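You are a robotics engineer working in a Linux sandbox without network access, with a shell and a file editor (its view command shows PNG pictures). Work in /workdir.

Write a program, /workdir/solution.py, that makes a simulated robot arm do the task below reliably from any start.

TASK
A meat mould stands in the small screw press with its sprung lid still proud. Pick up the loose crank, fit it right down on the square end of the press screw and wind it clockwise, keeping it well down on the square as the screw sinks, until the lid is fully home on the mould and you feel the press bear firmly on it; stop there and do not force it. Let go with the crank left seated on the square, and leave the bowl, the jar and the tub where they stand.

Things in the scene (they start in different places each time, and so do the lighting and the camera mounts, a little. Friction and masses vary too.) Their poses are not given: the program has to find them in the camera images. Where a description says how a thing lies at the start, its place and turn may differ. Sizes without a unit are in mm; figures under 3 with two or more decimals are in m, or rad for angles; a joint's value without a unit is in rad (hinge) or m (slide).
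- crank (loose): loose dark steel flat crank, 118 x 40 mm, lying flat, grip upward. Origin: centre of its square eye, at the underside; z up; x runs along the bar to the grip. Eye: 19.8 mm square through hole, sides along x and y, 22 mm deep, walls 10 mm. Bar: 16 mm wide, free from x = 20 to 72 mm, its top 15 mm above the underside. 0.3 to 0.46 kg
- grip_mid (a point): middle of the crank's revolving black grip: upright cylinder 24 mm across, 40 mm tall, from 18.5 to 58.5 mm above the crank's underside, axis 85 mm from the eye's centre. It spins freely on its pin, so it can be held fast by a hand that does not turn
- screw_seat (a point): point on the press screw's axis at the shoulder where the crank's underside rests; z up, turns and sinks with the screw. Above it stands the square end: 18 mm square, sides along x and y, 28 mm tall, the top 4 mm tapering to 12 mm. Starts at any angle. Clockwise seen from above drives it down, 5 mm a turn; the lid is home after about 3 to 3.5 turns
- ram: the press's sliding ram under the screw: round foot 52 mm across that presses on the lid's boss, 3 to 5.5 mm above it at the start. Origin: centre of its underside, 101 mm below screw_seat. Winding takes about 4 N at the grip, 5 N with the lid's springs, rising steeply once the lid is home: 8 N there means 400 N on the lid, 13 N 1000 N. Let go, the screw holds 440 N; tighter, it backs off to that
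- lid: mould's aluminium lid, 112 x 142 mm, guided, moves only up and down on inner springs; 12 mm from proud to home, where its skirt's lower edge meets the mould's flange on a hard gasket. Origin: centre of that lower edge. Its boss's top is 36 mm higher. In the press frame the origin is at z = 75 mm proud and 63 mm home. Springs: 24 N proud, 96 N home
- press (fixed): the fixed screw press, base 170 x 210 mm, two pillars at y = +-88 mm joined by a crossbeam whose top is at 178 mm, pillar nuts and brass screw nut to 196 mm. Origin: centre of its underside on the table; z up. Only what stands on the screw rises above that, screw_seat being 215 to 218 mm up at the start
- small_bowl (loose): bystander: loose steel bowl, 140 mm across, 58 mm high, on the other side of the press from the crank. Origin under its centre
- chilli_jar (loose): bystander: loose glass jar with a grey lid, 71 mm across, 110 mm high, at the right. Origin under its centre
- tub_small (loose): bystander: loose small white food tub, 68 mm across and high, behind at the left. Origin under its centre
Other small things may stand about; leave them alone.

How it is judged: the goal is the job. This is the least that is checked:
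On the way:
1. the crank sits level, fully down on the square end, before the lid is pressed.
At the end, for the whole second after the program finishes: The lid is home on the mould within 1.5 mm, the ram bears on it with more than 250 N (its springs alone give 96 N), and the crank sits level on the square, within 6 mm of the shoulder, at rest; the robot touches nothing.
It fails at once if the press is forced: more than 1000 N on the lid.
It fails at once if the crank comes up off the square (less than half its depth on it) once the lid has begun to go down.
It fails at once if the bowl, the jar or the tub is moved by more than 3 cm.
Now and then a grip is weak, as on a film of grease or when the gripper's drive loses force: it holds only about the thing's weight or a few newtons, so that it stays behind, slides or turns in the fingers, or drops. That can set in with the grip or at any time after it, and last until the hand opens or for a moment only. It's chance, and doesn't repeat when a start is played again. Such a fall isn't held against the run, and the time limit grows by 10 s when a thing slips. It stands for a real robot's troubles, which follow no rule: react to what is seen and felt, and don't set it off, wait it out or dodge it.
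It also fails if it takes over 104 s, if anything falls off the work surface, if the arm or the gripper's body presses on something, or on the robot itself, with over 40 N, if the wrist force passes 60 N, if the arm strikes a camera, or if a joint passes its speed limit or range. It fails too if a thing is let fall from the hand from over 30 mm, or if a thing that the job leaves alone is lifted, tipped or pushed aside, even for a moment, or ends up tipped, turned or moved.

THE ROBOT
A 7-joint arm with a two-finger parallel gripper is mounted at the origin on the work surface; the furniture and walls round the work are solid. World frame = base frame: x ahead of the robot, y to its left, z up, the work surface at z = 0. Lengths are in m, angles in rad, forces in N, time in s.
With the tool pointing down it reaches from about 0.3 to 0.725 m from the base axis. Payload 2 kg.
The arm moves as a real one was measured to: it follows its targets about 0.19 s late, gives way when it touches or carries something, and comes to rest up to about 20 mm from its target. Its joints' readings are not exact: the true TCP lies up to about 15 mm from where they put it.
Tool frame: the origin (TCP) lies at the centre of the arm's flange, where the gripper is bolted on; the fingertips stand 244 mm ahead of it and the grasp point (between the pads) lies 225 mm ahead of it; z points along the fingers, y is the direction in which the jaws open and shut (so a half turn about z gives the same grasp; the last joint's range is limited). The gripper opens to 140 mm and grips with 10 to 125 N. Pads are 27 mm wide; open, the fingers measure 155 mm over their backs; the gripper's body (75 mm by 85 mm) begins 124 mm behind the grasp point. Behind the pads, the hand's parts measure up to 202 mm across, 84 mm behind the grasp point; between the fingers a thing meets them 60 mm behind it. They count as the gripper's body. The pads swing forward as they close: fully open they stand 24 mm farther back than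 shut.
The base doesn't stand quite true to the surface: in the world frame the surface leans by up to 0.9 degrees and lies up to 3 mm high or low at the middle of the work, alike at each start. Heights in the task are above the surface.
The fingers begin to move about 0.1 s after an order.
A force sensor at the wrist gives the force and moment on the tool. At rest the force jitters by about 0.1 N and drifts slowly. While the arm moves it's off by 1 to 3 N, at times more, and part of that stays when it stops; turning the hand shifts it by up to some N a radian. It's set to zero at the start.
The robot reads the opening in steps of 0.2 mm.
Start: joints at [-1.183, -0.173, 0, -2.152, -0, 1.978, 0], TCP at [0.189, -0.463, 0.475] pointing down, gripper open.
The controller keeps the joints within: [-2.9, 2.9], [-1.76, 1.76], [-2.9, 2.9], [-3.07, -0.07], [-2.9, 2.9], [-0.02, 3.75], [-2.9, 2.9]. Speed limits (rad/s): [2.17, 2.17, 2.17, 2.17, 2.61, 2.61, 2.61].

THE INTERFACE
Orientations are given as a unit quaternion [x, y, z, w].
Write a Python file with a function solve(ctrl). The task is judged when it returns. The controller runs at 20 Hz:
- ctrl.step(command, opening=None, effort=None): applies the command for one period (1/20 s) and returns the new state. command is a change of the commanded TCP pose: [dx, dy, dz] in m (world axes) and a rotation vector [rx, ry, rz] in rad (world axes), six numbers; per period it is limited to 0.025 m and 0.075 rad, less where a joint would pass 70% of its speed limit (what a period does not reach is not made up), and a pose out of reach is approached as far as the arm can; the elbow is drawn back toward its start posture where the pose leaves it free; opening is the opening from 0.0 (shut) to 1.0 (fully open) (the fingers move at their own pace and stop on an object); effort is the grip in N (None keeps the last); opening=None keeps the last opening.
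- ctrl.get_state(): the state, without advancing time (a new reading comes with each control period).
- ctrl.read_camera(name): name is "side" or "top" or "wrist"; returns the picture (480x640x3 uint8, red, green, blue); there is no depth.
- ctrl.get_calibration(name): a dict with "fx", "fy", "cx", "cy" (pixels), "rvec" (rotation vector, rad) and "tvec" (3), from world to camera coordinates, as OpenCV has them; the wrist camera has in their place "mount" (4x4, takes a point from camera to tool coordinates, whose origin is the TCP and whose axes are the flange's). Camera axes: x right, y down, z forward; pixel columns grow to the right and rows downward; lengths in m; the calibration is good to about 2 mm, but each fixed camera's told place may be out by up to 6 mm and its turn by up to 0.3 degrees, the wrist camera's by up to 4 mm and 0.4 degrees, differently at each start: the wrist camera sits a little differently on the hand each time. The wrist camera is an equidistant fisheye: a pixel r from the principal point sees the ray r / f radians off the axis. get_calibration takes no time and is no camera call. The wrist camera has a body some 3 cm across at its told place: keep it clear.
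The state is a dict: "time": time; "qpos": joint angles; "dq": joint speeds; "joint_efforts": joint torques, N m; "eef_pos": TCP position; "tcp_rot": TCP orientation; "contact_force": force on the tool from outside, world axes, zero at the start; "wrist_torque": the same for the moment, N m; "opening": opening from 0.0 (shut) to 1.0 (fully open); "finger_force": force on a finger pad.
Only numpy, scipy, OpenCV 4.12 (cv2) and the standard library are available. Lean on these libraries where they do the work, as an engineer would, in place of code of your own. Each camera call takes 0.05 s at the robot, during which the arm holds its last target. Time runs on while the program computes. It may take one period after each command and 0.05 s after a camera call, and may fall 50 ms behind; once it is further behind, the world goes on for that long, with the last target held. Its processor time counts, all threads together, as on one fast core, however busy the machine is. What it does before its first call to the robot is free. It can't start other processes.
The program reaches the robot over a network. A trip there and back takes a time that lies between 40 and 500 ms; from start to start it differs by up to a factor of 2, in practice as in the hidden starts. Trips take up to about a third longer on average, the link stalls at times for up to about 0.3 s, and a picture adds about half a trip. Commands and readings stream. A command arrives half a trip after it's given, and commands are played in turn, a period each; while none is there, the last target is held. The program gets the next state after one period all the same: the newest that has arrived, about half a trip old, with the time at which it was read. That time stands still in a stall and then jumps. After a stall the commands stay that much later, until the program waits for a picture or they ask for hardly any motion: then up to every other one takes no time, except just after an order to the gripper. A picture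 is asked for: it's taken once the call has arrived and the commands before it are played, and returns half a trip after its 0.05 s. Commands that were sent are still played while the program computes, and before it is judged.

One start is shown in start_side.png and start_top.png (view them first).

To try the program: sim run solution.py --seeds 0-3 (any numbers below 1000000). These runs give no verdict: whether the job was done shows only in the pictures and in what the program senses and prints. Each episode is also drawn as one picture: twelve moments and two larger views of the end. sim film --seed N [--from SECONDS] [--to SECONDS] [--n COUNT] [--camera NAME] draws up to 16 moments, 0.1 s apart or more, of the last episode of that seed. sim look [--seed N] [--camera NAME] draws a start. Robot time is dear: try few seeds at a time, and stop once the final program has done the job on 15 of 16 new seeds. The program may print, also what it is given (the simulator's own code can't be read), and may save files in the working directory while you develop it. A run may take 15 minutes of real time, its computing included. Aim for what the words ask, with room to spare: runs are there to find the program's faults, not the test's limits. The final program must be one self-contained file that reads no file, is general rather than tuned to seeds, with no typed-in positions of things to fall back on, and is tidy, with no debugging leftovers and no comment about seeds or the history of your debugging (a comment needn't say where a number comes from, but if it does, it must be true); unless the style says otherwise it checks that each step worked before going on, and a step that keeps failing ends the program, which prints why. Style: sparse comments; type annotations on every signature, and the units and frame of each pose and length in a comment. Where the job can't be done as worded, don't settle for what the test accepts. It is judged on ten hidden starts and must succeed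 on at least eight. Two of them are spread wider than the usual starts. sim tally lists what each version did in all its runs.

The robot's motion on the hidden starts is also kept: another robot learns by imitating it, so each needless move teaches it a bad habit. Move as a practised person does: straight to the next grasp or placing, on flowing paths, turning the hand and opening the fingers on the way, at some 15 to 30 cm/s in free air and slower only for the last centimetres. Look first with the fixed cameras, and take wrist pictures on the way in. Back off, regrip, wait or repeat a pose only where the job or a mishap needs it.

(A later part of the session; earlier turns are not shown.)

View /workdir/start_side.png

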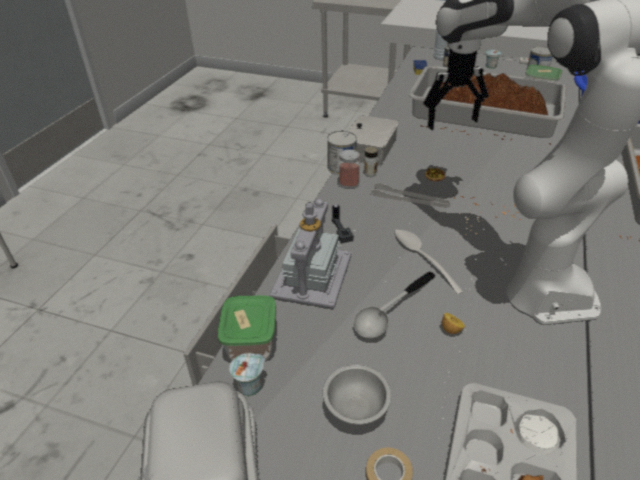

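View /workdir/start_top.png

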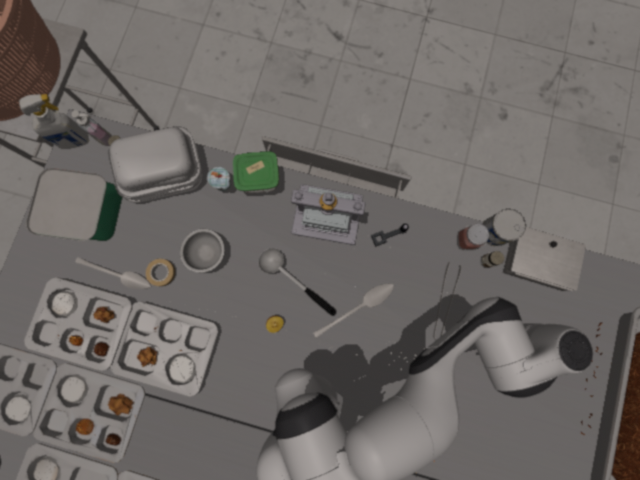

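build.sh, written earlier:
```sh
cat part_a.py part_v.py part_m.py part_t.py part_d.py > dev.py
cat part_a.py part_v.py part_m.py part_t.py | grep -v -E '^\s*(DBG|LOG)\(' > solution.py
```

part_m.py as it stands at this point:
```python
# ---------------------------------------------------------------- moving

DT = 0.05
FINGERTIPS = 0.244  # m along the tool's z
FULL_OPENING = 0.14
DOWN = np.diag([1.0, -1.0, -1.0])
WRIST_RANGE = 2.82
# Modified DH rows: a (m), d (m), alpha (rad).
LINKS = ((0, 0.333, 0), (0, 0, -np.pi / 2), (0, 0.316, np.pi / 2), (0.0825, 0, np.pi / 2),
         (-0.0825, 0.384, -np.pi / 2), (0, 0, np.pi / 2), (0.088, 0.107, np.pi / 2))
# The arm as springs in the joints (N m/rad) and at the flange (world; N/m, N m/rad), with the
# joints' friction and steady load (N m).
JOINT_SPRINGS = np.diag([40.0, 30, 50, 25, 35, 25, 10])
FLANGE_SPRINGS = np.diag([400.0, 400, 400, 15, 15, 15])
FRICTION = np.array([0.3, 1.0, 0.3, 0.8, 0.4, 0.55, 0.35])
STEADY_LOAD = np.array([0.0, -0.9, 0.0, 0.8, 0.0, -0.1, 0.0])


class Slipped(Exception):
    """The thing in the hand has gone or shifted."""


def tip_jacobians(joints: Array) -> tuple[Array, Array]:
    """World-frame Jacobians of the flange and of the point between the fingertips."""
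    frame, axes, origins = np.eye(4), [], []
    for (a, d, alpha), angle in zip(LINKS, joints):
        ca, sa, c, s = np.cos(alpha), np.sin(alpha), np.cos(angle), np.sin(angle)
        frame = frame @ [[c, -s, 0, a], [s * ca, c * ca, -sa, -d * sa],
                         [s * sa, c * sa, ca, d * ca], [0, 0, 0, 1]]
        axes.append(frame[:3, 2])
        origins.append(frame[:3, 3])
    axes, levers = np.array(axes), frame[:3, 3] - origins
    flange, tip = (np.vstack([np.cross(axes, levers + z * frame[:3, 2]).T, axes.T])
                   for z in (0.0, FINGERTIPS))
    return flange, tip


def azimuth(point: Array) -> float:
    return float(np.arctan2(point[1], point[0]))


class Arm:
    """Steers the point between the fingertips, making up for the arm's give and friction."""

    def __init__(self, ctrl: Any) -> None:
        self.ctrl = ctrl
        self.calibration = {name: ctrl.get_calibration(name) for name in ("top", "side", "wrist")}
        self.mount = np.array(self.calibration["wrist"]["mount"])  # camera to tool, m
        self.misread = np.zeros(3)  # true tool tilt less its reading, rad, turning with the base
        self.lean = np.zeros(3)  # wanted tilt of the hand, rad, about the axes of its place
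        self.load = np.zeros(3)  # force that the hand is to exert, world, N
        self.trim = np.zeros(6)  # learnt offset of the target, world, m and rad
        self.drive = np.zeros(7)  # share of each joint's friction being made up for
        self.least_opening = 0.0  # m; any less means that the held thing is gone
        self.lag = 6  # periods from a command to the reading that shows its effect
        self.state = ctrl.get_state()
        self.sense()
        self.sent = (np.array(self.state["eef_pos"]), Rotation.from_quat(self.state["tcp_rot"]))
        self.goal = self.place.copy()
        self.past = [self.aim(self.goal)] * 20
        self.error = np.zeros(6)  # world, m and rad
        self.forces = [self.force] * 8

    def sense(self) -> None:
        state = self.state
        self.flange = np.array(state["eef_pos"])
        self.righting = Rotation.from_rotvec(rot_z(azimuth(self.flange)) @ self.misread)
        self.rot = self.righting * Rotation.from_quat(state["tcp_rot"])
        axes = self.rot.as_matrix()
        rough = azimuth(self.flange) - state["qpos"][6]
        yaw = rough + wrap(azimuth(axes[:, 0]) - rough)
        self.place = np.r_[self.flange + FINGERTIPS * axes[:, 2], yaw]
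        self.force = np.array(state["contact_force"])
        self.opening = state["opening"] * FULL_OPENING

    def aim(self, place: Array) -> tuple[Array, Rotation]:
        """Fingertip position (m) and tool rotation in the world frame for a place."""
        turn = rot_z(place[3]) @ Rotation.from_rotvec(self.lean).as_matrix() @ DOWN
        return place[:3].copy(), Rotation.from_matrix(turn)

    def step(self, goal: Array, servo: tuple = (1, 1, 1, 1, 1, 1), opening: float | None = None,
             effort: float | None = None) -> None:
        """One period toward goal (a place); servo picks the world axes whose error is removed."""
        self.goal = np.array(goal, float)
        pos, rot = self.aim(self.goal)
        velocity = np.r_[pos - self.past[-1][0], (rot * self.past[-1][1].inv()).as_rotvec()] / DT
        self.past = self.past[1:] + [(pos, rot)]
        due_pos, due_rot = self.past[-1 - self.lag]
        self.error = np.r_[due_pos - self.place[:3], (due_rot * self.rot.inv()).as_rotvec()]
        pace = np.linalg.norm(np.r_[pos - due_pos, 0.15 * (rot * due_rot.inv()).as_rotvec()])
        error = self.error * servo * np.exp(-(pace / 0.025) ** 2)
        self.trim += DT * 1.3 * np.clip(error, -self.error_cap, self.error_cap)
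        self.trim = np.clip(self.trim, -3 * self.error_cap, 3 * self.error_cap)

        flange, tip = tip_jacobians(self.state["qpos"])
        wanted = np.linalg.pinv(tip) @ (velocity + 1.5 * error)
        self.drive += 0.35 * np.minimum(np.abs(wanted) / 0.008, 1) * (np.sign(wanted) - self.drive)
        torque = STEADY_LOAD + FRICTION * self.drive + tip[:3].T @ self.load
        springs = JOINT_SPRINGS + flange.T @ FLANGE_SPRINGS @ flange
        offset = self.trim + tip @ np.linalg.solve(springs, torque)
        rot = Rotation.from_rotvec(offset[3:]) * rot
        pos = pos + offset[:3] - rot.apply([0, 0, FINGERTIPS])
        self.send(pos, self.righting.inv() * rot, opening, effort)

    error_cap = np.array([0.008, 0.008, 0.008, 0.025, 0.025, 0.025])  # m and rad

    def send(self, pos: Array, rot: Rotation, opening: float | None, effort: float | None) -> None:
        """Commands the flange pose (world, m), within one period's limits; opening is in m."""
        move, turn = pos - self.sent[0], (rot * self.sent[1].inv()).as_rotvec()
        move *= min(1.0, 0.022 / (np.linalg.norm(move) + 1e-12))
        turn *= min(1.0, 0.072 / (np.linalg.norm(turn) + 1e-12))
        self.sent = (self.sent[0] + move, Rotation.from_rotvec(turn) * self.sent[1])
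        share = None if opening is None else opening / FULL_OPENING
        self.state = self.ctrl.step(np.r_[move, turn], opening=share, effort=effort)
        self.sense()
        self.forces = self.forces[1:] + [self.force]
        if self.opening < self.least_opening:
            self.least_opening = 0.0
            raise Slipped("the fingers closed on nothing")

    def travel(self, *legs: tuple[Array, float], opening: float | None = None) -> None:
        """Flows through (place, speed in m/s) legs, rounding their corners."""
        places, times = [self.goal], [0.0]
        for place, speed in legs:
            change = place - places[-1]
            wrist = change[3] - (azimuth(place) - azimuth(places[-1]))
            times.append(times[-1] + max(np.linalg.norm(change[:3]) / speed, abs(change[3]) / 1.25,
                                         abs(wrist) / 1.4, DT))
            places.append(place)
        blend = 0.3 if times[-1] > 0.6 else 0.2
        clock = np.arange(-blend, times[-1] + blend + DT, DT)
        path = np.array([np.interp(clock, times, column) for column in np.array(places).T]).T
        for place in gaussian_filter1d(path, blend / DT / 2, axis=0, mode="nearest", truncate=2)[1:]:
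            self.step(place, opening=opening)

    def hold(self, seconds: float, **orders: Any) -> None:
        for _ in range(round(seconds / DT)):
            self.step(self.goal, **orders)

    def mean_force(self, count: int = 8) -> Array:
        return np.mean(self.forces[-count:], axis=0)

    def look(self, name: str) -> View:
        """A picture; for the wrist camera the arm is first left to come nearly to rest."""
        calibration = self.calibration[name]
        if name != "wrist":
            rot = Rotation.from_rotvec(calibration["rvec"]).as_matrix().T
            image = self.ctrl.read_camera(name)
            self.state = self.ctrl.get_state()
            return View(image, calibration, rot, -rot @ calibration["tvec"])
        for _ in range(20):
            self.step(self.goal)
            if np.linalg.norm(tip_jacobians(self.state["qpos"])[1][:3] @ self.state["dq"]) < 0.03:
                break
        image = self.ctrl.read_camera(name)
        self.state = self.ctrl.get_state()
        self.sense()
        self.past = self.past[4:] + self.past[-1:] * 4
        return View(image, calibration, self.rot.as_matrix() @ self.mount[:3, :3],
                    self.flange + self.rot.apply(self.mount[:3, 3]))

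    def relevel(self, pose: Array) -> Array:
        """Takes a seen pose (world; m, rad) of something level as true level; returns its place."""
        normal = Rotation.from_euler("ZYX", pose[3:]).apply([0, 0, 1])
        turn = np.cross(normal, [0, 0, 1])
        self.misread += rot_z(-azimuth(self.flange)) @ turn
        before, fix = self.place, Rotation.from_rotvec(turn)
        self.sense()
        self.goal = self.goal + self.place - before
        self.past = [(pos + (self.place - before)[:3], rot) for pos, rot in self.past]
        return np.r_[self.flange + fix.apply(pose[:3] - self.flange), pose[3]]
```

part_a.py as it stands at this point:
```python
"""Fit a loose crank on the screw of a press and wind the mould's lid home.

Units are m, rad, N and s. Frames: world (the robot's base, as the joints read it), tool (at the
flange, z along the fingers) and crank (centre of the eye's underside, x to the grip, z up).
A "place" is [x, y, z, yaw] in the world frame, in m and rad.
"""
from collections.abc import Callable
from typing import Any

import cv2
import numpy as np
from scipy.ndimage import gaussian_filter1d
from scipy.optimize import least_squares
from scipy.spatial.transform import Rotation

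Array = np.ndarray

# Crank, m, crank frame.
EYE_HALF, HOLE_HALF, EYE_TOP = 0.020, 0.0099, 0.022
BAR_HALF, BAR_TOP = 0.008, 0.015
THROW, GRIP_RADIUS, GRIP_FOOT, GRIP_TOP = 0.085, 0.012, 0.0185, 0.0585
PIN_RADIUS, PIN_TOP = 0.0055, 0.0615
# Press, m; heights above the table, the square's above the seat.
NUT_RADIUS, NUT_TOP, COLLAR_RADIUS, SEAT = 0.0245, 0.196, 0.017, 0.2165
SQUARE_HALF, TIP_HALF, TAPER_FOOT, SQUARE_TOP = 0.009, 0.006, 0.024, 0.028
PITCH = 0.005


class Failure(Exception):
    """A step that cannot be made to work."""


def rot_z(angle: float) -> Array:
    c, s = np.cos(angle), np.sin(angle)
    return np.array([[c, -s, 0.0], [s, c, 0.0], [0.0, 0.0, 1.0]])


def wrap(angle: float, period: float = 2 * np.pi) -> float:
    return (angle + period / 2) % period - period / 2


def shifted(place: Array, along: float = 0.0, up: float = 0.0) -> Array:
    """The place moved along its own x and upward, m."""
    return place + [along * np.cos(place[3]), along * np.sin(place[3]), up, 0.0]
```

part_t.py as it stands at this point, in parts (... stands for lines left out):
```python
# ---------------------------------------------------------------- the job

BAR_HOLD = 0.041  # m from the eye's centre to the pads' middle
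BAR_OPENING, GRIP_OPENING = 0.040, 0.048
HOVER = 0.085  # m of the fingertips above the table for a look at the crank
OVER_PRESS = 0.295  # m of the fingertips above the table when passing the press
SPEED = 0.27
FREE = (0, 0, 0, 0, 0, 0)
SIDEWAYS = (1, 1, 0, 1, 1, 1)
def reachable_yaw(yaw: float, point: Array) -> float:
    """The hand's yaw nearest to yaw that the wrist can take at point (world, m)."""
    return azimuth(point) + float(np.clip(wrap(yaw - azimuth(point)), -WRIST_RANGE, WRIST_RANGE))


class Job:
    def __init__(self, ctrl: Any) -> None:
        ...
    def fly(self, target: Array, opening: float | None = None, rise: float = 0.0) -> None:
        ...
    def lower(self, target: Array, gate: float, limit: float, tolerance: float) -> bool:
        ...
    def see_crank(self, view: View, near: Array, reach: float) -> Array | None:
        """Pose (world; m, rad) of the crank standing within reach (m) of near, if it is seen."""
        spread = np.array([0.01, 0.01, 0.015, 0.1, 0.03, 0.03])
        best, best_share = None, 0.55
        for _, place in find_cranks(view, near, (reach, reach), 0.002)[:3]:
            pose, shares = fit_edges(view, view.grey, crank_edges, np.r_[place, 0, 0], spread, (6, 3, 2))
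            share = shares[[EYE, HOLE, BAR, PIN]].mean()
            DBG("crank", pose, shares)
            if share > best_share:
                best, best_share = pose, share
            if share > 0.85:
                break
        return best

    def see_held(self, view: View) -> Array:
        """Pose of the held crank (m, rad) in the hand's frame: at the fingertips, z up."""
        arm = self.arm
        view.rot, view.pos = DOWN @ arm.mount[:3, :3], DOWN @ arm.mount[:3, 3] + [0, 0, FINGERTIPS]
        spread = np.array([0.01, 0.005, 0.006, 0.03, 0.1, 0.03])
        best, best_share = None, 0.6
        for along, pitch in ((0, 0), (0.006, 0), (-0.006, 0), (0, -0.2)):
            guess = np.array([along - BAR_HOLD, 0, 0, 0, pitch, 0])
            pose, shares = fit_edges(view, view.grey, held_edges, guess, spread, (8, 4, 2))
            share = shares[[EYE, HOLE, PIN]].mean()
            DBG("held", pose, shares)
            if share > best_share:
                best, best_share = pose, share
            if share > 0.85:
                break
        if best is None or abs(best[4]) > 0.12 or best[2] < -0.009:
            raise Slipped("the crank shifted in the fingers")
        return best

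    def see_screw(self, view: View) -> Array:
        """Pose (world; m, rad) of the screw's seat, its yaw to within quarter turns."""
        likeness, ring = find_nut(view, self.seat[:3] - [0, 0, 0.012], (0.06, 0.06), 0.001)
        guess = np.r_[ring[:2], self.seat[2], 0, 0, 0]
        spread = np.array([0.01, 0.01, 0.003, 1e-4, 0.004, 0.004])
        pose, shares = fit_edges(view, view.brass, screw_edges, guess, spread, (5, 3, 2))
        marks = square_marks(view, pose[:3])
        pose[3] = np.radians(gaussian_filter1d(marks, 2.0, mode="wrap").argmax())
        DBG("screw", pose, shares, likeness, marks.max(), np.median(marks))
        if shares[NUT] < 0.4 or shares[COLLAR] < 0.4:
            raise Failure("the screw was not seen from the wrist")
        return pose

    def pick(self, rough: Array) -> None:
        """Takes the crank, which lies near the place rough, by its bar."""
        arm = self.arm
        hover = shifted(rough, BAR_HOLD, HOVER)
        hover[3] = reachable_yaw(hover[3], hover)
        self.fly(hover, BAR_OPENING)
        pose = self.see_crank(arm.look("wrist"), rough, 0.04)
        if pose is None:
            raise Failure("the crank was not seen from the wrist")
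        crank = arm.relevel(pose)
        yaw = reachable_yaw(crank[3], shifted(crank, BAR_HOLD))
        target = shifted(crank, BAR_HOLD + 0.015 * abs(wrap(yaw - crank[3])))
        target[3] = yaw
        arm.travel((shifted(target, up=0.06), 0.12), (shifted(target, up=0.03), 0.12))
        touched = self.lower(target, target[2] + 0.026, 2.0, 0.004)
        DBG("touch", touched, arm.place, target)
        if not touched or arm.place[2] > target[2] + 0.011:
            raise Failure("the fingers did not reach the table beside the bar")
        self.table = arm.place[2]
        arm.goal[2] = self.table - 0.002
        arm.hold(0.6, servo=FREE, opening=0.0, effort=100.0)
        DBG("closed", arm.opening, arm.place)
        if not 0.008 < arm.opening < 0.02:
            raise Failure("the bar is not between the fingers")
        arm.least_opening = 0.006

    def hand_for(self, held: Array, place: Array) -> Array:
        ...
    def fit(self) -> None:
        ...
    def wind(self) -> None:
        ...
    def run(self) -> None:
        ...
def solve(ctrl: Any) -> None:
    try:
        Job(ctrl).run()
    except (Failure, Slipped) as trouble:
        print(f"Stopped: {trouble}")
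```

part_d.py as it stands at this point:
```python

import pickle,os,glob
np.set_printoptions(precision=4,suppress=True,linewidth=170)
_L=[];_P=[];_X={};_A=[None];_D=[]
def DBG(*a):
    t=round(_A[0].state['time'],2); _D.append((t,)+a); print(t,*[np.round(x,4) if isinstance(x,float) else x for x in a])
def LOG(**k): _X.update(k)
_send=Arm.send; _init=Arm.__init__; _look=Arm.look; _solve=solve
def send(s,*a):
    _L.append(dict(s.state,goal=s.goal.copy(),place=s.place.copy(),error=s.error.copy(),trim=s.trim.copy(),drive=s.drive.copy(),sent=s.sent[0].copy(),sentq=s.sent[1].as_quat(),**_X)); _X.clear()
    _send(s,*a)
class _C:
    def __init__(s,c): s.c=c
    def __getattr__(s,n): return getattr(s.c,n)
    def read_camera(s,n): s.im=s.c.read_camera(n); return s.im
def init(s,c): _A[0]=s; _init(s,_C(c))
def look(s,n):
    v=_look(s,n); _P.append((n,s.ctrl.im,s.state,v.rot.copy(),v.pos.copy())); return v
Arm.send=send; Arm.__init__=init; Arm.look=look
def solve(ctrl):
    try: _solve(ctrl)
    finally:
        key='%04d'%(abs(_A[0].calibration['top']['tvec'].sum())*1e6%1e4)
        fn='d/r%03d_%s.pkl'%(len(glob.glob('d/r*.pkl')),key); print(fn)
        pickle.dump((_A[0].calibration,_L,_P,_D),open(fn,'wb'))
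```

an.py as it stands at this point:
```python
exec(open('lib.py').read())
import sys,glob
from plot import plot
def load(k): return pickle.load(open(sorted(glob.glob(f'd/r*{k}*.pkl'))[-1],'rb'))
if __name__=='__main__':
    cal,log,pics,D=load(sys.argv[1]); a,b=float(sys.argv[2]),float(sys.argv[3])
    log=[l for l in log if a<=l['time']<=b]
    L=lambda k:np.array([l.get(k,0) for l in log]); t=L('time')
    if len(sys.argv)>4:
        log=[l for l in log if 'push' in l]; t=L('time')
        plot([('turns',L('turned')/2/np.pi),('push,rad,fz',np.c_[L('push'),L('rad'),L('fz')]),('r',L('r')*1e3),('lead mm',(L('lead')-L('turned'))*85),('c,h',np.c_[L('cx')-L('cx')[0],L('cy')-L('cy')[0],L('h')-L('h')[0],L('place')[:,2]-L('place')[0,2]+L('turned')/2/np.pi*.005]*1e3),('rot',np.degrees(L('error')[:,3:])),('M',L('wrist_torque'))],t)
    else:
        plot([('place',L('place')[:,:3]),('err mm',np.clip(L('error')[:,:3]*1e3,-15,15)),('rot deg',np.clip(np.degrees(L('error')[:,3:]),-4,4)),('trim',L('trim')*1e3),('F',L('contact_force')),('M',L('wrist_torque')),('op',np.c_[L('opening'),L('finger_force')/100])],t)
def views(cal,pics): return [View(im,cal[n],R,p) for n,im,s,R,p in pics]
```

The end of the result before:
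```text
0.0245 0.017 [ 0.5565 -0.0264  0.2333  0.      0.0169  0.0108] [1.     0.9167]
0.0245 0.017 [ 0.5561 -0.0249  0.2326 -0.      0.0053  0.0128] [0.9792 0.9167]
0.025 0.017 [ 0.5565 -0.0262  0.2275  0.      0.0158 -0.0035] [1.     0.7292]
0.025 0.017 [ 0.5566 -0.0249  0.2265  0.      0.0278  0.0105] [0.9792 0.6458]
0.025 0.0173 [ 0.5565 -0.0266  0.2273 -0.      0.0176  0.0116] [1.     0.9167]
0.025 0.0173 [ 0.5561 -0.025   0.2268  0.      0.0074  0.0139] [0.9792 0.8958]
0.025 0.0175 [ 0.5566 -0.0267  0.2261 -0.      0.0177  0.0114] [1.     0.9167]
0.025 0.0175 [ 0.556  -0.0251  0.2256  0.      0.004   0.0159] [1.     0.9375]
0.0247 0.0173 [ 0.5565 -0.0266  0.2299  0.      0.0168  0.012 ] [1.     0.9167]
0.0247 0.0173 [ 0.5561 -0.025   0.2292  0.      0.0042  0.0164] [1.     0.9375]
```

```bash
cd /workdir; sed -i 's/^NUT_RADIUS, NUT_TOP.*/NUT_RADIUS, NUT_TOP, COLLAR_RADIUS, SEAT = 0.025, 0.196, 0.0173, 0.2165/' part_a.py
python3 - <<'E'
s=open('part_m.py').read()
a=s.index("        due_pos, due_rot = self.past"); b=s.index("        flange, tip = tip_jacobians(self.state")
s=s[:a]+'''        due_pos, due_rot = self.past[-1 - LAG]
        self.error = np.r_[due_pos - self.place[:3], (due_rot * self.rot.inv()).as_rotvec()]
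        # An error counts only along axes on which the goal has lately stood still.
        old_pos, old_rot = self.past[-4 - LAG]
        moved = np.r_[pos - old_pos, (rot * old_rot.inv()).as_rotvec()] / ERROR_CAP
        trust = np.exp(-(moved / 0.7) ** 2 - moved @ moved / 36)
        error = np.clip(self.error, -ERROR_CAP, ERROR_CAP) * servo * trust
        self.trim = np.clip(self.trim + DT * 1.2 * error, -2.5 * ERROR_CAP, 2.5 * ERROR_CAP)

'''+s[b:]
s=s.replace('''    error_cap = np.array([0.008, 0.008, 0.008, 0.025, 0.025, 0.025])  # m and rad

''','')
s=s.replace("        self.lag = 6  # periods from a command to the reading that shows its effect\n","")
s=s.replace('''

class Slipped''','''LAG = 7  # periods from a command to the reading that shows its effect
ERROR_CAP = np.array([0.008, 0.008, 0.008, 0.025, 0.025, 0.025])  # m and rad


class Slipped''')
s=s.replace('''class Slipped(Exception):
    """The thing in the hand has gone or shifted."""


''','')
s=s.replace('raise Slipped("the fingers closed on nothing")','raise Mishap("the crank slipped out of the fingers")')
s=s.replace("self.place = np.r_[self.flange + FINGERTIPS * axes[:, 2], yaw]","self.place = np.r_[self.flange + FINGERTIPS * axes[:, 2], yaw]")
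s=s.replace('''    def mean_force(''','''    def speed(self) -> float:
        """The fingertips' speed, m/s."""
        return float(np.linalg.norm(tip_jacobians(self.state["qpos"])[1][:3] @ self.state["dq"]))

    def mean_force(''')
s=s.replace('''if np.linalg.norm(tip_jacobians(self.state["qpos"])[1][:3] @ self.state["dq"]) < 0.03:''','''if self.speed() < 0.03 and np.linalg.norm(self.goal[:3] - self.place[:3]) < 0.02:''')
s=s.replace('''            self.state = self.ctrl.get_state()
            return View''','''            return View''')
open('part_m.py','w').write(s)
s=open('part_a.py').read()
s=s.replace('''class Failure(Exception):
    """A step that cannot be made to work."""
''','''class Mishap(Exception):
    """A step went wrong and may be tried again."""


class Failure(Exception):
    """The job cannot go on."""
''')
open('part_a.py','w').write(s)
E
cat > part_t.py <<'E'
# ---------------------------------------------------------------- the job

BAR_HOLD = 0.041  # m from the eye's centre to the pads' middle
BAR_OPENING, GRIP_OPENING = 0.040, 0.048  # m
HOVER = 0.085  # m of the fingertips above the crank's underside for a look at it
OVER_PRESS = 0.29  # m of the fingertips above the table when passing the press
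SIGHT = 0.036  # m that the held eye stands past the screw, to leave it in view
SPEED = 0.27  # m/s
TURN = 2 * np.pi
FIRM = 3.2  # N at the grip above the winding force: some 450 N on the lid
TRIES = 5
FREE = (0, 0, 0, 0, 0, 0)
SIDEWAYS = (1, 1, 0, 1, 1, 1)
# Stretch of the table that the fixed cameras search: centre and half sizes, world, m.
WORK_CENTRE, WORK_REACH = np.array([0.5, 0.0, 0.0]), (0.25, 0.55)


def reachable_yaw(yaw: float, point: Array) -> float:
    """The hand's yaw nearest to yaw that the wrist can take at point (world, m)."""
    return azimuth(point) + float(np.clip(wrap(yaw - azimuth(point)), -WRIST_RANGE, WRIST_RANGE))


def see_crank(view: View, near: Array, reach: float) -> Array | None:
    """Pose (world; m, rad) of the crank standing within reach (m) of near, if it is seen."""
    spread = np.array([0.01, 0.01, 0.015, 0.1, 0.03, 0.03])
    best, best_share = None, 0.55
    for _, place in find_cranks(view, near, (reach, reach), 0.002)[:4]:
        pose, shares = fit_edges(view, view.grey, crank_edges, np.r_[place, 0, 0], spread, (6, 3, 2))
        share = np.average(shares[[EYE, HOLE, BAR, PIN]], weights=[2, 1, 1, 1])
        DBG("crank", pose, shares)
        if share > best_share:
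            best, best_share = pose, share
        if share > 0.8:
            break
    return best


class Job:
    """The steps of the job, and what is known so far."""

    def __init__(self, ctrl: Any) -> None:
        self.arm = Arm(ctrl)
        self.table = 0.0  # its height, world, m
        self.seat = np.zeros(4)  # place of the screw's seat before winding; yaw: the crank's
        self.taken_at = np.zeros(4)  # the hand's place when it took the bar
        self.turned = 0.0  # rad wound so far
        self.pushes: list[tuple[float, float]] = []  # rad wound, N along the grip's circle

    def fly(self, target: Array, opening: float | None = None, rise: float = 0.0) -> None:
        """Goes to a place, first straight up by rise (m), passing high over the press."""
        start = self.arm.goal
        first = shifted(start, up=rise)
        path = np.linspace(first, target, 25)
        gaps = np.linalg.norm(path[:, :2] - self.seat[:2], axis=1)
        safe = self.table + OVER_PRESS
        berth = min([0.19] + [gaps[k] - 0.015 for k in (0, -1) if path[k, 2] < safe - 0.04])
        near = np.flatnonzero(gaps < berth)
        corners = [start, first] if rise else [start]
        if len(near):
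            corners += [np.r_[path[k, :2], safe, 0] for k in near[[0, -1]] if path[k, 2] < safe - 0.01]
        corners = np.array([*corners, target])
        lengths = np.cumsum(np.r_[0, np.linalg.norm(np.diff(corners[:, :3], axis=0), axis=1)])
        lengths = np.maximum(lengths - rise, 0)
        corners[:-1, 3] = start[3] + (target[3] - start[3]) * lengths[:-1] / (lengths[-1] + 1e-9)
        self.arm.travel(*[(corner, SPEED) for corner in corners[1:]], opening=opening)

    def lower(self, target: Array, gate: float, tolerance: float, guided: float, limit: float) -> bool:
        """Lowers the hand toward a place; tells whether it was pushed back with limit (N).

        It passes the height gate only when within tolerance (m) of the place's axis, and below
        the height guided (both world, m) it yields sideways.
        """
        arm = self.arm
        rest, goal, speed, centred, waited = None, arm.goal.copy(), 0.0, 0, 0.0
        while goal[2] > target[2] - 0.035:
            if rest is None:
                miss = np.linalg.norm(arm.place[:2] - target[:2])
                centred = centred + 1 if miss < tolerance * (1 + waited / 2) else 0
                waited += DT
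                if centred >= 5:
                    rest = arm.mean_force(4)
            speed += 0.4 * ((0.025 if rest is not None or goal[2] > gate + 0.002 else 0.0) - speed)
            goal[2] -= speed * DT
            arm.step(goal, SIDEWAYS if arm.place[2] > guided else FREE)
            if rest is not None and arm.mean_force(2)[2] - rest[2] > limit:
                return True
        return False

    def let_go(self, opening: float) -> None:
        """Takes the load off the hand and opens it to opening (m)."""
        arm = self.arm
        arm.least_opening, arm.load = 0.0, np.zeros(3)
        arm.hold(0.2, servo=FREE, opening=opening)
        for _ in range(20):
            if arm.opening > opening - 0.004:
                arm.lean = np.zeros(3)
                return
            arm.step(arm.goal, FREE)
        raise Failure("the fingers do not open")

    def grasp(self, width: float, effort: float) -> None:
        """Closes the fingers with effort (N) on something width (m) across."""
        arm = self.arm
        arm.hold(0.3, servo=FREE, opening=0.0, effort=effort)
        for _ in range(16):
            if arm.state["finger_force"] > 0.7 * effort:
                break
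            arm.step(arm.goal, FREE)
        arm.hold(0.1, servo=FREE)
        DBG("grasp", arm.opening, arm.state["finger_force"])
        if not width - 0.009 < arm.opening < width + 0.003:
            raise Mishap("the fingers missed the crank")
        if arm.state["finger_force"] < 0.5 * effort:
            raise Mishap("the grip is weak")
        arm.least_opening = arm.opening - 0.005

    def see_held(self, view: View) -> Array:
        """Pose of the held crank (m, rad) in the hand's frame: at the fingertips, z up."""
        mount = self.arm.mount
        view = copy(view)
        view.rot, view.pos = DOWN @ mount[:3, :3], DOWN @ mount[:3, 3] + [0, 0, FINGERTIPS]
        spread = np.array([0.01, 0.005, 0.006, 0.03, 0.1, 0.03])
        best, best_share = None, 0.6
        for along, pitch in ((0, 0), (0.006, 0), (-0.006, 0), (0, -0.15), (0, 0.15)):
            guess = np.array([along - BAR_HOLD, 0, BAR_HOLD * pitch, 0, pitch, 0])
            pose, shares = fit_edges(view, view.grey, held_edges, guess, spread, (8, 4, 2))
            share = shares[[EYE, HOLE, PIN]].mean()
            DBG("held", pose, shares)
            if share > best_share:
                best, best_share = pose, share
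            if share > 0.8:
                break
        if best is None or abs(best[4]) > 0.12 or best[2] + best[0] * best[4] < -0.011:
            raise Mishap("the crank shifted in the fingers")
        return best

    def see_screw(self, view: View) -> Array:
        """Place of the screw's seat, its yaw to within quarter turns."""
        ring = find_nut(view, self.seat[:3] - [0, 0, 0.012], (0.06, 0.06), 0.001)[1]
        guess = np.r_[ring[:2], self.seat[2], 0, 0, 0]
        spread = np.array([0.01, 0.01, 0.003, 1e-4, 0.003, 0.003])
        pose, shares = fit_edges(view, view.brass, screw_edges, guess, spread, (5, 3, 2))
        if min(shares[NUT], shares[COLLAR]) < 0.35:
            raise Mishap("the screw was not seen from the wrist")
        marks = square_marks(view, pose[:3])
        DBG("screw", pose, shares[5:], marks.argmax(), marks.max(), np.median(marks))
        seat = self.arm.relevel(pose)
        seat[3] = np.radians(gaussian_filter1d(marks, 2.0, mode="wrap").argmax())
        return seat

    def pick(self, rough: Array) -> None:
        """Takes the crank, which lies near the place rough, by its bar."""
        arm = self.arm
        for _ in range(2):
            hover = shifted(rough, BAR_HOLD, HOVER)
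            hover[3] = reachable_yaw(hover[3], hover)
            self.fly(hover, BAR_OPENING)
            pose = see_crank(arm.look("wrist"), shifted(rough, BAR_HOLD / 4), 0.045)
            if pose is None:
                raise Mishap("the crank was not seen from the wrist")
            if max(abs(pose[4:])) > 0.1:
                raise Mishap("the crank does not lie flat")
            rough = crank = arm.relevel(pose)
            if abs(wrap(crank[3] - hover[3])) < 0.6:
                break
        yaw = hover[3] + wrap(crank[3] - hover[3])
        yaw = np.clip(yaw, azimuth(hover) - WRIST_RANGE, azimuth(hover) + WRIST_RANGE)
        target = np.r_[shifted(crank, BAR_HOLD + 0.015 * abs(wrap(yaw - crank[3])))[:3], yaw]
        arm.travel((shifted(target, up=0.06), 0.14), (shifted(target, up=0.027), 0.14))
        touched = self.lower(target, target[2] + 0.024, 0.005, -np.inf, 2.0)
        DBG("touch", touched, arm.place, target)
        if not touched or arm.place[2] > target[2] + 0.011:
            raise Mishap("the fingers did not reach the table beside the bar")
        self.table, self.taken_at = arm.place[2], np.r_[arm.place[:3], yaw]
        arm.goal[2] = self.table + 0.001
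        arm.hold(0.15, servo=FREE)
        self.grasp(2 * BAR_HALF, 80.0)
        arm.load = np.array([0.0, 0.0, 3.7])

    def hand_for(self, held: Array, place: Array) -> Array:
        """The hand's place that puts the held crank (hand frame; m, rad) at a place."""
        yaw = place[3] - held[3]
        return np.r_[place[:3] - rot_z(yaw) @ Rotation.from_rotvec(self.arm.lean).apply(held[:3]), yaw]

    def sight(self) -> Array:
        """Measures the screw and the held crank in one picture; returns the latter's pose."""
        view = self.arm.look("wrist")
        held = self.see_held(view)
        screw = self.see_screw(view)
        self.arm.lean = np.array([-held[5], -held[4], 0.0])
        self.seat = np.r_[screw[:3], self.seat[3] + wrap(screw[3] - self.seat[3], TURN / 4)]
        return held

    def fit(self) -> None:
        """Carries the crank to the screw, seats it on the square and lets go."""
        arm = self.arm
        self.seat[2] = self.table + SEAT
        self.seat[3] = azimuth(self.seat) + np.clip(arm.goal[3] - azimuth(self.seat), -1.7, 1.7)
        self.fly(shifted(self.seat, BAR_HOLD + SIGHT, SQUARE_TOP + 0.048), rise=0.05)
        held = self.sight()
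        for _ in range(3):
            arm.travel((self.hand_for(held, shifted(self.seat, SIGHT, SQUARE_TOP + 0.026)), 0.12))
            held = self.sight()
            target = self.hand_for(held, self.seat)
            top = target[2] + SQUARE_TOP
            arm.travel((shifted(target, up=SQUARE_TOP + 0.016), 0.1))
            self.lower(target, top + 0.008, 0.0015, top - 0.002, 10.0)
            if arm.place[2] > target[2] + 0.005:
                self.ease_on(held, target[2])
            DBG("seated", arm.place, target)
            sunk = arm.place[2] - target[2]
            if sunk < 0.005:
                self.seat[2] += max(sunk, -0.004)
                arm.goal[2] = arm.place[2] - 0.002
                arm.hold(0.1, servo=FREE)
                self.let_go(GRIP_OPENING)
                return
            arm.travel((np.r_[arm.goal[:2], top + 0.022, arm.goal[3]], 0.08))
        raise Mishap("the eye does not go onto the square")

    def ease_on(self, held: Array, depth: float) -> None:
        """Rocks the crank about the screw until the fingertips sink to depth (world, m)."""
        arm = self.arm
        pressed = arm.place[2] - 0.016
        for phase in np.linspace(0, TURN, 50):
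            if arm.place[2] < depth + 0.004:
                break
            goal = self.hand_for(held, self.seat + [0, 0, 0, 0.2 * np.sin(phase)])
            pressed = max(min(pressed, arm.place[2] - 0.016), pressed - 0.002)
            arm.step(np.r_[goal[:2], pressed, goal[3]], FREE)

    def put_back(self) -> None:
        """Sets the held crank down where it was taken."""
        above = shifted(self.taken_at, up=0.035)
        if self.arm.place[2] > above[2]:
            self.fly(above, rise=max(0.0, min(0.05, self.table + OVER_PRESS - self.arm.goal[2])))
        self.lower(self.taken_at, above[2], 0.01, -np.inf, 5.0)
        self.arm.goal[2] = self.arm.place[2]

    def seated_crank(self, view: View) -> Array | None:
        """Pose (world; m, rad) of the crank, if it is seen right down on the square."""
        seat = self.seat[:3] - [0, 0, PITCH * self.turned / TURN]
        pose = see_crank(view, seat, 0.012)
        DBG("on screw", pose, seat)
        if pose is None or np.linalg.norm(pose[:2] - seat[:2]) > 0.012 or pose[2] > seat[2] + 0.011:
            return None
        return pose

    def view_screw(self) -> View:
        """Lifts the open hand clear of the crank and looks down on the screw."""
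        arm = self.arm
        above = shifted(np.r_[self.seat[:3], arm.goal[3]], 0.07, HOVER)
        arm.travel((np.r_[arm.goal[:2], above[2:]], 0.15), (above, 0.2))
        return arm.look("wrist")

    def take_grip(self, pose: Array | None) -> tuple[Array, float]:
        """Takes the grip of the seated crank, whose pose (world; m, rad) is None if just fitted.

        Returns the force (world, N) read with nothing touched, and the crank's yaw.
        """
        arm = self.arm
        if pose is None:
            target = shifted(self.seat, THROW, GRIP_FOOT + 0.007)
            arm.travel((shifted(target, -0.035, -0.004), 0.12), (target, 0.12))
            pose = self.seated_crank(arm.look("wrist"))
            if pose is None:
                raise Mishap("the crank is not down on the square")
            target[:2] = shifted(pose[:4], THROW + GRIP_TOP * pose[4] / 2)[:2]
            if np.linalg.norm(target[:2] - arm.place[:2]) > 0.005:
                arm.travel((target, 0.05))
                arm.hold(0.2)
        else:
            target = np.r_[shifted(pose[:4], THROW, GRIP_FOOT + 0.004)[:3], arm.goal[3]]
            arm.travel((np.r_[target[:2], arm.goal[2:]], 0.2))
            arm.hold(0.3)
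            arm.travel((target, 0.1))
            arm.hold(0.5)
        rest = arm.mean_force(4)
        self.grasp(2 * GRIP_RADIUS, 60.0)
        return rest, pose[3]

    def extra_push(self, push: float) -> float:
        """By how much (N) push is above the force that the last stretch of winding took."""
        earlier = [force for turned, force in self.pushes if turned < self.turned - 0.3]
        if len(earlier) < 30:
            return push - 7.0
        return push - max(np.median(earlier[-40:]), np.median(earlier))

    def wind(self, rest: Array, yaw: float) -> None:
        """Winds from the crank's yaw until the press bears firmly; rest: the unloaded force, N."""
        arm = self.arm
        self.turned += wrap(self.seat[3] - yaw - self.turned)
        origin, begun = yaw + self.turned, self.turned
        centre = arm.place[:2] - THROW * rot_z(yaw)[:2, 0]
        level = height = arm.place[2] + PITCH * self.turned / TURN
        lead, speed, delay, clock = self.turned, 0.0, 0.5, -1.0
        while True:
            spoke = arm.place[:2] - centre
            self.turned += wrap(origin - azimuth(spoke) - self.turned)
            radial, backward, _ = rot_z(origin - self.turned).T
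            force = arm.mean_force(3) - rest
            push = force @ backward
            extra = self.extra_push(push)
            fresh, clock = arm.state["time"] > clock, arm.state["time"]
            LOG(turned=self.turned, push=push, extra=extra, rad=force @ radial, fz=force[2], r=np.linalg.norm(spoke), lead=lead, cx=centre[0], cy=centre[1], h=height, speed=speed)
            off_circle = np.linalg.norm(spoke) - THROW
            if fresh:
                centre = centre + 0.03 * off_circle * radial[:2]
                height = np.clip(height + DT * 0.001 * np.clip(force[2] - 3.0, -3, 3),
                                 level - 0.008, level + 0.008)
                if self.turned > begun + 0.25:
                    self.pushes.append((self.turned, push))
            closing = self.turned > 2.7 * TURN
            if closing and extra > FIRM and push > 7.0:
                DBG("firm", self.turned / TURN, push, extra, delay)
                break
            if push > 11.5:
                raise Mishap("the crank turns too stiffly")
            if abs(off_circle) > 0.012:
                raise Mishap("the grip slid in the fingers")
            if arm.place[2] > level - PITCH * self.turned / TURN + 0.018:
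                raise Mishap("the crank rides up the square")
            if self.turned > 3.9 * TURN:
                raise Failure("the press does not bear on the lid")

            # The last stretch goes slowly enough to stop within the delay of the link and the arm.
            if speed > 0.1:
                delay += 0.05 * ((lead - self.turned) * THROW / speed - delay)
            creep = np.clip(0.015 / delay, 0.018, 0.036)
            wanted = np.interp(lead / TURN, (2.7, 2.92), (0.15, creep))
            if closing:
                wanted *= np.clip((2.2 - extra) / 1.3, 0.25, 1.0)
            speed = min(wanted, speed + 0.01)
            if fresh or not closing:
                lead += speed * DT / THROW
            radial, backward, _ = rot_z(origin - lead).T
            arm.load += 0.3 * (-4.5 * backward - [0, 0, 3.0] - arm.load)
            arm.step(np.r_[centre + THROW * radial[:2], height - PITCH * lead / TURN, arm.goal[3]], FREE)
        self.bear(rest, origin, centre)

    def bear(self, rest: Array, origin: float, centre: Array) -> None:
        """Checks at a standstill that the press holds the hand back, then eases off."""
        arm = self.arm
        arm.hold(0.6, servo=FREE)
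        self.turned += wrap(origin - azimuth(arm.place[:2] - centre) - self.turned)
        push = (arm.mean_force(4) - rest) @ rot_z(origin - self.turned)[:, 1]
        DBG("bear", self.turned / TURN, push, self.extra_push(push))
        if self.extra_push(push) < FIRM - 0.7:
            raise Mishap("the press did not hold the crank back")
        arm.goal[:3] = arm.place[:3]
        arm.load = np.array([0.0, 0.0, -1.0])
        arm.drive[:] = 0.0
        arm.least_opening = 0.0
        arm.hold(0.4, servo=FREE)

    def survey(self) -> Array:
        """Finds the screw with the fixed cameras, and returns the crank's rough place."""
        view = self.arm.look("top")
        likeness, self.seat[:3] = find_nut(view, WORK_CENTRE + [0, 0, 0.2], (0.22, 0.3), 0.002)
        if likeness < 0.12:
            raise Failure("the press was not found")
        likeness, place = find_cranks(view, WORK_CENTRE, WORK_REACH, 0.003)[0]
        if likeness < 0.55:
            other = find_cranks(self.arm.look("side"), WORK_CENTRE, WORK_REACH, 0.003)[0]
            likeness, place = max((likeness, place), other, key=lambda found: found[0])
        DBG("survey", self.seat, likeness, place)
        if likeness < 0.4:
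            raise Failure("the crank was not found")
        return place

    def search(self) -> Array:
        """Finds the crank on the table again after a mishap; returns its rough place."""
        arm = self.arm
        below = np.r_[arm.place[:2], self.table]
        reach = 0.07 + 0.4 * max(arm.place[2] - self.table, 0)
        arm.travel((np.r_[arm.goal[:2], max(arm.goal[2], self.table + HOVER), arm.goal[3]], 0.15))
        pose = see_crank(arm.look("wrist"), below, reach)
        if pose is not None and abs(pose[2] - self.table) < 0.02:
            return pose[:4]
        for aside in (False, True):
            if aside:
                turn = -0.7 if azimuth(below) > 0.3 else -0.7 if azimuth(below) < -0.6 else 0.8
                clear = np.r_[0.4 * rot_z(azimuth(below) + turn)[:2, 0], self.table + OVER_PRESS, 0]
                clear[3] = arm.goal[3] + turn
                self.fly(clear, rise=0.03)
                arm.hold(0.3)
            for name in ("top", "side"):
                likeness, place = find_cranks(arm.look(name), WORK_CENTRE, WORK_REACH, 0.003)[0]
                DBG("search", name, likeness, place)
                if likeness > 0.56:
                    return place + [0, 0, self.table, 0]
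        raise Failure("the crank is not to be seen lying flat on the table")

    def mount_crank(self, rough: Array) -> tuple[Array, float]:
        """Gets the crank from its rough place onto the screw; returns as take_grip does."""
        arm = self.arm
        for _ in range(TRIES):
            try:
                self.pick(rough)
                self.fit()
                return self.take_grip(None)
            except Mishap as mishap:
                print(f"Trying again: {mishap}")
            if arm.least_opening:
                try:
                    self.put_back()
                except Mishap as mishap:
                    print(f"While putting the crank back: {mishap}")
            arm.goal = np.r_[arm.place[:3], arm.goal[3]]
            self.let_go(GRIP_OPENING)
            if np.linalg.norm(arm.place[:2] - self.seat[:2]) < 0.12:
                pose = self.seated_crank(self.view_screw())
                if pose is not None:
                    self.seat[3] = pose[3]
                    return self.take_grip(pose)
            rough = self.search()
        raise Failure("the crank could not be fitted")

    def run(self) -> None:
        arm = self.arm
        grip = self.mount_crank(self.survey())
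        for _ in range(TRIES):
            try:
                self.wind(*(grip or self.take_grip(pose)))
                break
            except Mishap as mishap:
                print(f"Taking the grip again: {mishap}")
            arm.goal[:3] = arm.place[:3]
            self.let_go(GRIP_OPENING + 0.02)
            grip, pose = None, self.seated_crank(self.view_screw())
            if pose is None:
                raise Failure("the crank is no longer down on the square")
        else:
            raise Failure("the winding could not be finished")
        self.let_go(GRIP_OPENING + 0.01)
        arm.travel((shifted(arm.goal, up=0.075), 0.18))
        print(f"The press bears firmly after {self.turned / TURN:.2f} turns.")


def solve(ctrl: Any) -> None:
    try:
        Job(ctrl).run()
    except (Failure, Mishap) as trouble:
        print(f"Stopped: {trouble}")
E
sed -i 's/^from typing import Any/from copy import copy\n&/' part_a.py
python3 - <<'E'
s=open('part_d.py').read()
s=s.replace("def solve(ctrl):","""_run=Job.run
def run(s):
    _run(s); DBG('done'); s.seated_crank(s.view_screw())
Job.run=run
def solve(ctrl):""")
open('part_d.py','w').write(s)
s=open('an.py').read()
s=s.replace("np.c_[L('push'),L('rad'),L('fz')]","np.c_[L('push'),L('rad'),L('fz'),np.clip(L('extra'),-2,9)]")
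open('an.py','w').write(s)
E
sh build.sh; sim run dev.py --seeds 1-3
```

```text
seed 1: ran (38.49 s, 1.32 s of it while the program computed)
  peaks (forces smoothed over 0.04 s; joint_speed as a share of its limit): {'wrist_N': 11.69, 'joint_speed': 0.55}
  printed:
    0.0 survey [0.542 0.062 0.2   0.   ] 0.8956 [ 0.5017 -0.342   0.      2.8274]
    3.67 crank [ 0.507  -0.3628  0.0105  2.798   0.0301  0.0224] [0.7059 0.75   0.6875 0.6    0.6667]
    3.67 crank [ 0.507  -0.3627  0.0104  2.7981  0.0295  0.022 ] [0.7059 0.7    0.6875 0.7    0.6667]
    3.67 crank [ 0.5078 -0.3613  0.0128  2.8111  0.0681 -0.0539] [0.8235 0.7    0.875  0.3    0.25  ]
    3.67 crank [ 0.5064 -0.3609  0.0002  2.6247  0.0694 -0.0358] [0.2353 0.65   0.     0.5    0.3333]
    6.36 touch True [ 0.4607 -0.3392  0.0106 -3.4405] [ 0.4612 -0.3388  0.0087 -3.4386]
    6.96 grasp 0.0114 80.6601
    9.8 held [-0.0431 -0.0037 -0.0026 -0.0042 -0.0239 -0.0064] [1. 1. 0. 0. 1.]
    9.8 screw [ 0.5419  0.0488  0.2226 -0.      0.0209  0.0021] [0.75   0.7292] 57 0.5532 0.3908
    11.14 held [-0.043  -0.0037 -0.0028 -0.0049 -0.0284 -0.007 ] [0.9706 1.     0.     0.     1.    ]
    11.14 screw [ 0.5493  0.0508  0.2231  0.     -0.0155 -0.0242] [1.    0.875] 57 0.831 0.4498
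    15.18 seated [ 0.5256  0.0199  0.2249 -2.1607] [ 0.5238  0.0201  0.226  -2.1593]
    17.0 crank [ 0.5452  0.0573  0.2249  4.1487  0.0092 -0.0284] [0.7941 1.     1.     0.1    1.    ]
    17.0 on screw [ 0.5452  0.0573  0.2249  4.1487  0.0092 -0.0284] [0.5446 0.058  0.2233]
    17.52 grasp 0.0207 58.9725
    33.42 firm 3.1572 9.0152 3.395 0.4266
    34.02 bear 3.1667 10.4605 4.8699
    The press bears firmly after 3.17 turns.
    35.67 done
    36.99 crank [ 0.5451  0.0594  0.2085  3.2037  0.0974 -0.0132] [0.7353 0.45   1.     1.     1.    ]
    36.99 crank [ 0.5451  0.0594  0.2086  3.2046  0.0914 -0.0116] [0.7353 0.4    1.     1.     1.    ]
    36.99 crank [ 0.5451  0.0594  0.2085  3.2042  0.0933 -0.0121] [0.7353 0.4    1.     1.     1.    ]
    36.99 crank [ 0.5427  0.0561  0.2009  3.1602 -0.1097  0.151 ] [0.5588 0.75   0.75   0.1    0.25  ]
    36.99 on screw [ 0.5451  0.0594  0.2085  3.2037  0.0974 -0.0132] [0.5446 0.058  0.2075]
    d/r001_6967.pkl
seed 2: ran (44.78 s, 1.27 s of it while the program computed)
  peaks (forces smoothed over 0.04 s; joint_speed as a share of its limit): {'wrist_N': 13.48, 'joint_speed': 0.56}
  printed:
    0.0 survey [ 0.538 -0.022  0.2    0.   ] 0.9117 [ 0.5685 -0.3328  0.      3.6105]
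    3.12 crank [ 0.5641 -0.3581 -0.0037  3.4428 -0.0216  0.0063] [0.3824 0.5    0.3125 0.2    0.4167]
    3.12 crank [ 0.5748 -0.3426  0.0112  3.594   0.1326 -0.0067] [0.4706 0.4    0.8125 0.4    0.4167]
    3.12 crank [ 0.5647 -0.3579 -0.0007  3.7343  0.0035 -0.0295] [0.3529 0.4    0.25   0.3    0.5833]
    3.12 crank [ 0.5611 -0.3503 -0.0007  3.7193 -0.0486 -0.0173] [0.3235 0.75   0.25   0.4    0.5   ]
    Trying again: the crank was not seen from the wrist
    4.36 crank [ 0.5648 -0.3466  0.0102  3.5885  0.0108  0.0371] [1. 1. 1. 1. 1.]
    5.45 crank [ 0.5645 -0.3464  0.009   3.5858  0.0163  0.0334] [1.  0.9 1.  1.  1. ]
    7.92 touch True [ 0.5186 -0.3576  0.0118 -2.6981] [ 0.5179 -0.3564  0.0085 -2.6974]
    8.57 grasp 0.0112 80.6353
    11.44 held [-0.0417 -0.0002 -0.0104 -0.0075 -0.0466 -0.0075] [0.9706 1.     0.     0.     1.    ]
    11.44 screw [ 0.5279 -0.033   0.2221  0.     -0.0009  0.0003] [0.7708 0.75  ] 39 0.8336 0.5489
    13.01 held [-0.0415 -0.     -0.0106 -0.0042 -0.069   0.0007] [1. 1. 0. 0. 1.]
    13.01 screw [ 0.5288 -0.0317  0.2194 -0.      0.0289 -0.0337] [1.     0.8958] 39 0.7268 0.4879
    17.35 seated [ 0.505  -0.0488  0.231  -2.4574] [ 0.5051 -0.048   0.2314 -2.4567]
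    19.51 crank [ 0.5361 -0.0233  0.2261  3.8367 -0.0265 -0.025 ] [0.8529 0.75   0.9375 0.1    0.5   ]
    19.51 crank [ 0.5358 -0.023   0.2267  3.839  -0.0272 -0.0484] [0.8529 1.     0.9375 0.1    0.25  ]
    19.51 crank [ 0.5356 -0.0227  0.2266  3.9354 -0.0625 -0.1491] [0.3824 0.7    0.     0.5    0.3333]
    19.51 crank [ 0.536  -0.0229  0.2324  3.9671 -0.081  -0.0844] [0.3824 0.85   0.     0.3    0.25  ]
    19.51 on screw [ 0.5361 -0.0233  0.2261  3.8367 -0.0265 -0.025 ] [ 0.5377 -0.0214  0.2233]
    20.73 grasp 0.0207 58.8236
    39.08 firm 3.2202 9.3184 3.3647 0.5091
    39.68 bear 3.2282 11.0162 5.0548
    The press bears firmly after 3.23 turns.
    41.52 done
    43.25 crank [ 0.5358 -0.0196  0.2101  2.5226  0.0137 -0.0133] [0.7941 0.65   1.     0.4    1.    ]
    43.25 on screw [ 0.5358 -0.0196  0.2101  2.5226  0.0137 -0.0133] [ 0.5377 -0.0214  0.2071]
    d/r003_8609.pkl
seed 3: ran (39.58 s, 1.01 s of it while the program computed)
  peaks (forces smoothed over 0.04 s; joint_speed as a share of its limit): {'wrist_N': 12.08, 'joint_speed': 0.32}
  printed:
    0.0 survey [ 0.522 -0.034  0.2    0.   ] 0.9275 [ 0.5703 -0.2726  0.      4.5529]
    3.41 crank [ 0.5729 -0.2821  0.0104  4.5078 -0.0309  0.0123] [0.9706 0.95   1.     1.     1.    ]
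    5.9 touch True [ 0.5627 -0.3116  0.0114 -1.7826] [ 0.5627 -0.3119  0.0116 -1.7754]
    6.5 grasp 0.0114 80.9357
    9.22 held [-0.0435 -0.0015 -0.0011 -0.0045  0.0085 -0.0169] [0.9118 1.     0.     0.     1.    ]
    9.22 screw [ 0.524  -0.0306  0.2246  0.     -0.      0.001 ] [1.     0.8333] 75 0.8978 0.599
    10.32 held [-0.0436 -0.0014 -0.001   0.0004  0.008  -0.0085] [0.8529 1.     0.     0.     1.    ]
    10.32 screw [ 0.5252 -0.0304  0.2253  0.      0.0008  0.0014] [1.     0.8333] 77 0.9727 0.6083
    14.29 seated [ 0.5177 -0.0731  0.2261 -1.7999] [ 0.517  -0.0736  0.2266 -1.7981]
    16.27 crank [ 0.5257 -0.0309  0.2269  4.4875  0.0222 -0.0069] [0.8529 0.65   0.9375 0.2    1.    ]
    16.27 on screw [ 0.5257 -0.0309  0.2269  4.4875  0.0222 -0.0069] [ 0.5254 -0.0309  0.2247]
    16.8 grasp 0.0207 58.9923
    34.12 firm 3.2644 8.7053 3.2688 0.3698
    34.71 bear 3.2728 9.8604 4.432
    The press bears firmly after 3.27 turns.
    36.36 done
    38.12 crank [ 0.5236 -0.0296  0.2132  2.922   0.0133  0.0099] [0.8529 0.8    1.     0.4    1.    ]
    38.12 on screw [ 0.5236 -0.0296  0.2132  2.922   0.0133  0.0099] [ 0.5254 -0.0309  0.2083]
    d/r002_4536.pkl
seed 1 drawn, picture: /workdir/pics/film_6_1.png
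seed 2 drawn, picture: /workdir/pics/film_6_2.png
seed 3 drawn, picture: /workdir/pics/film_6_3.png
3 run
```

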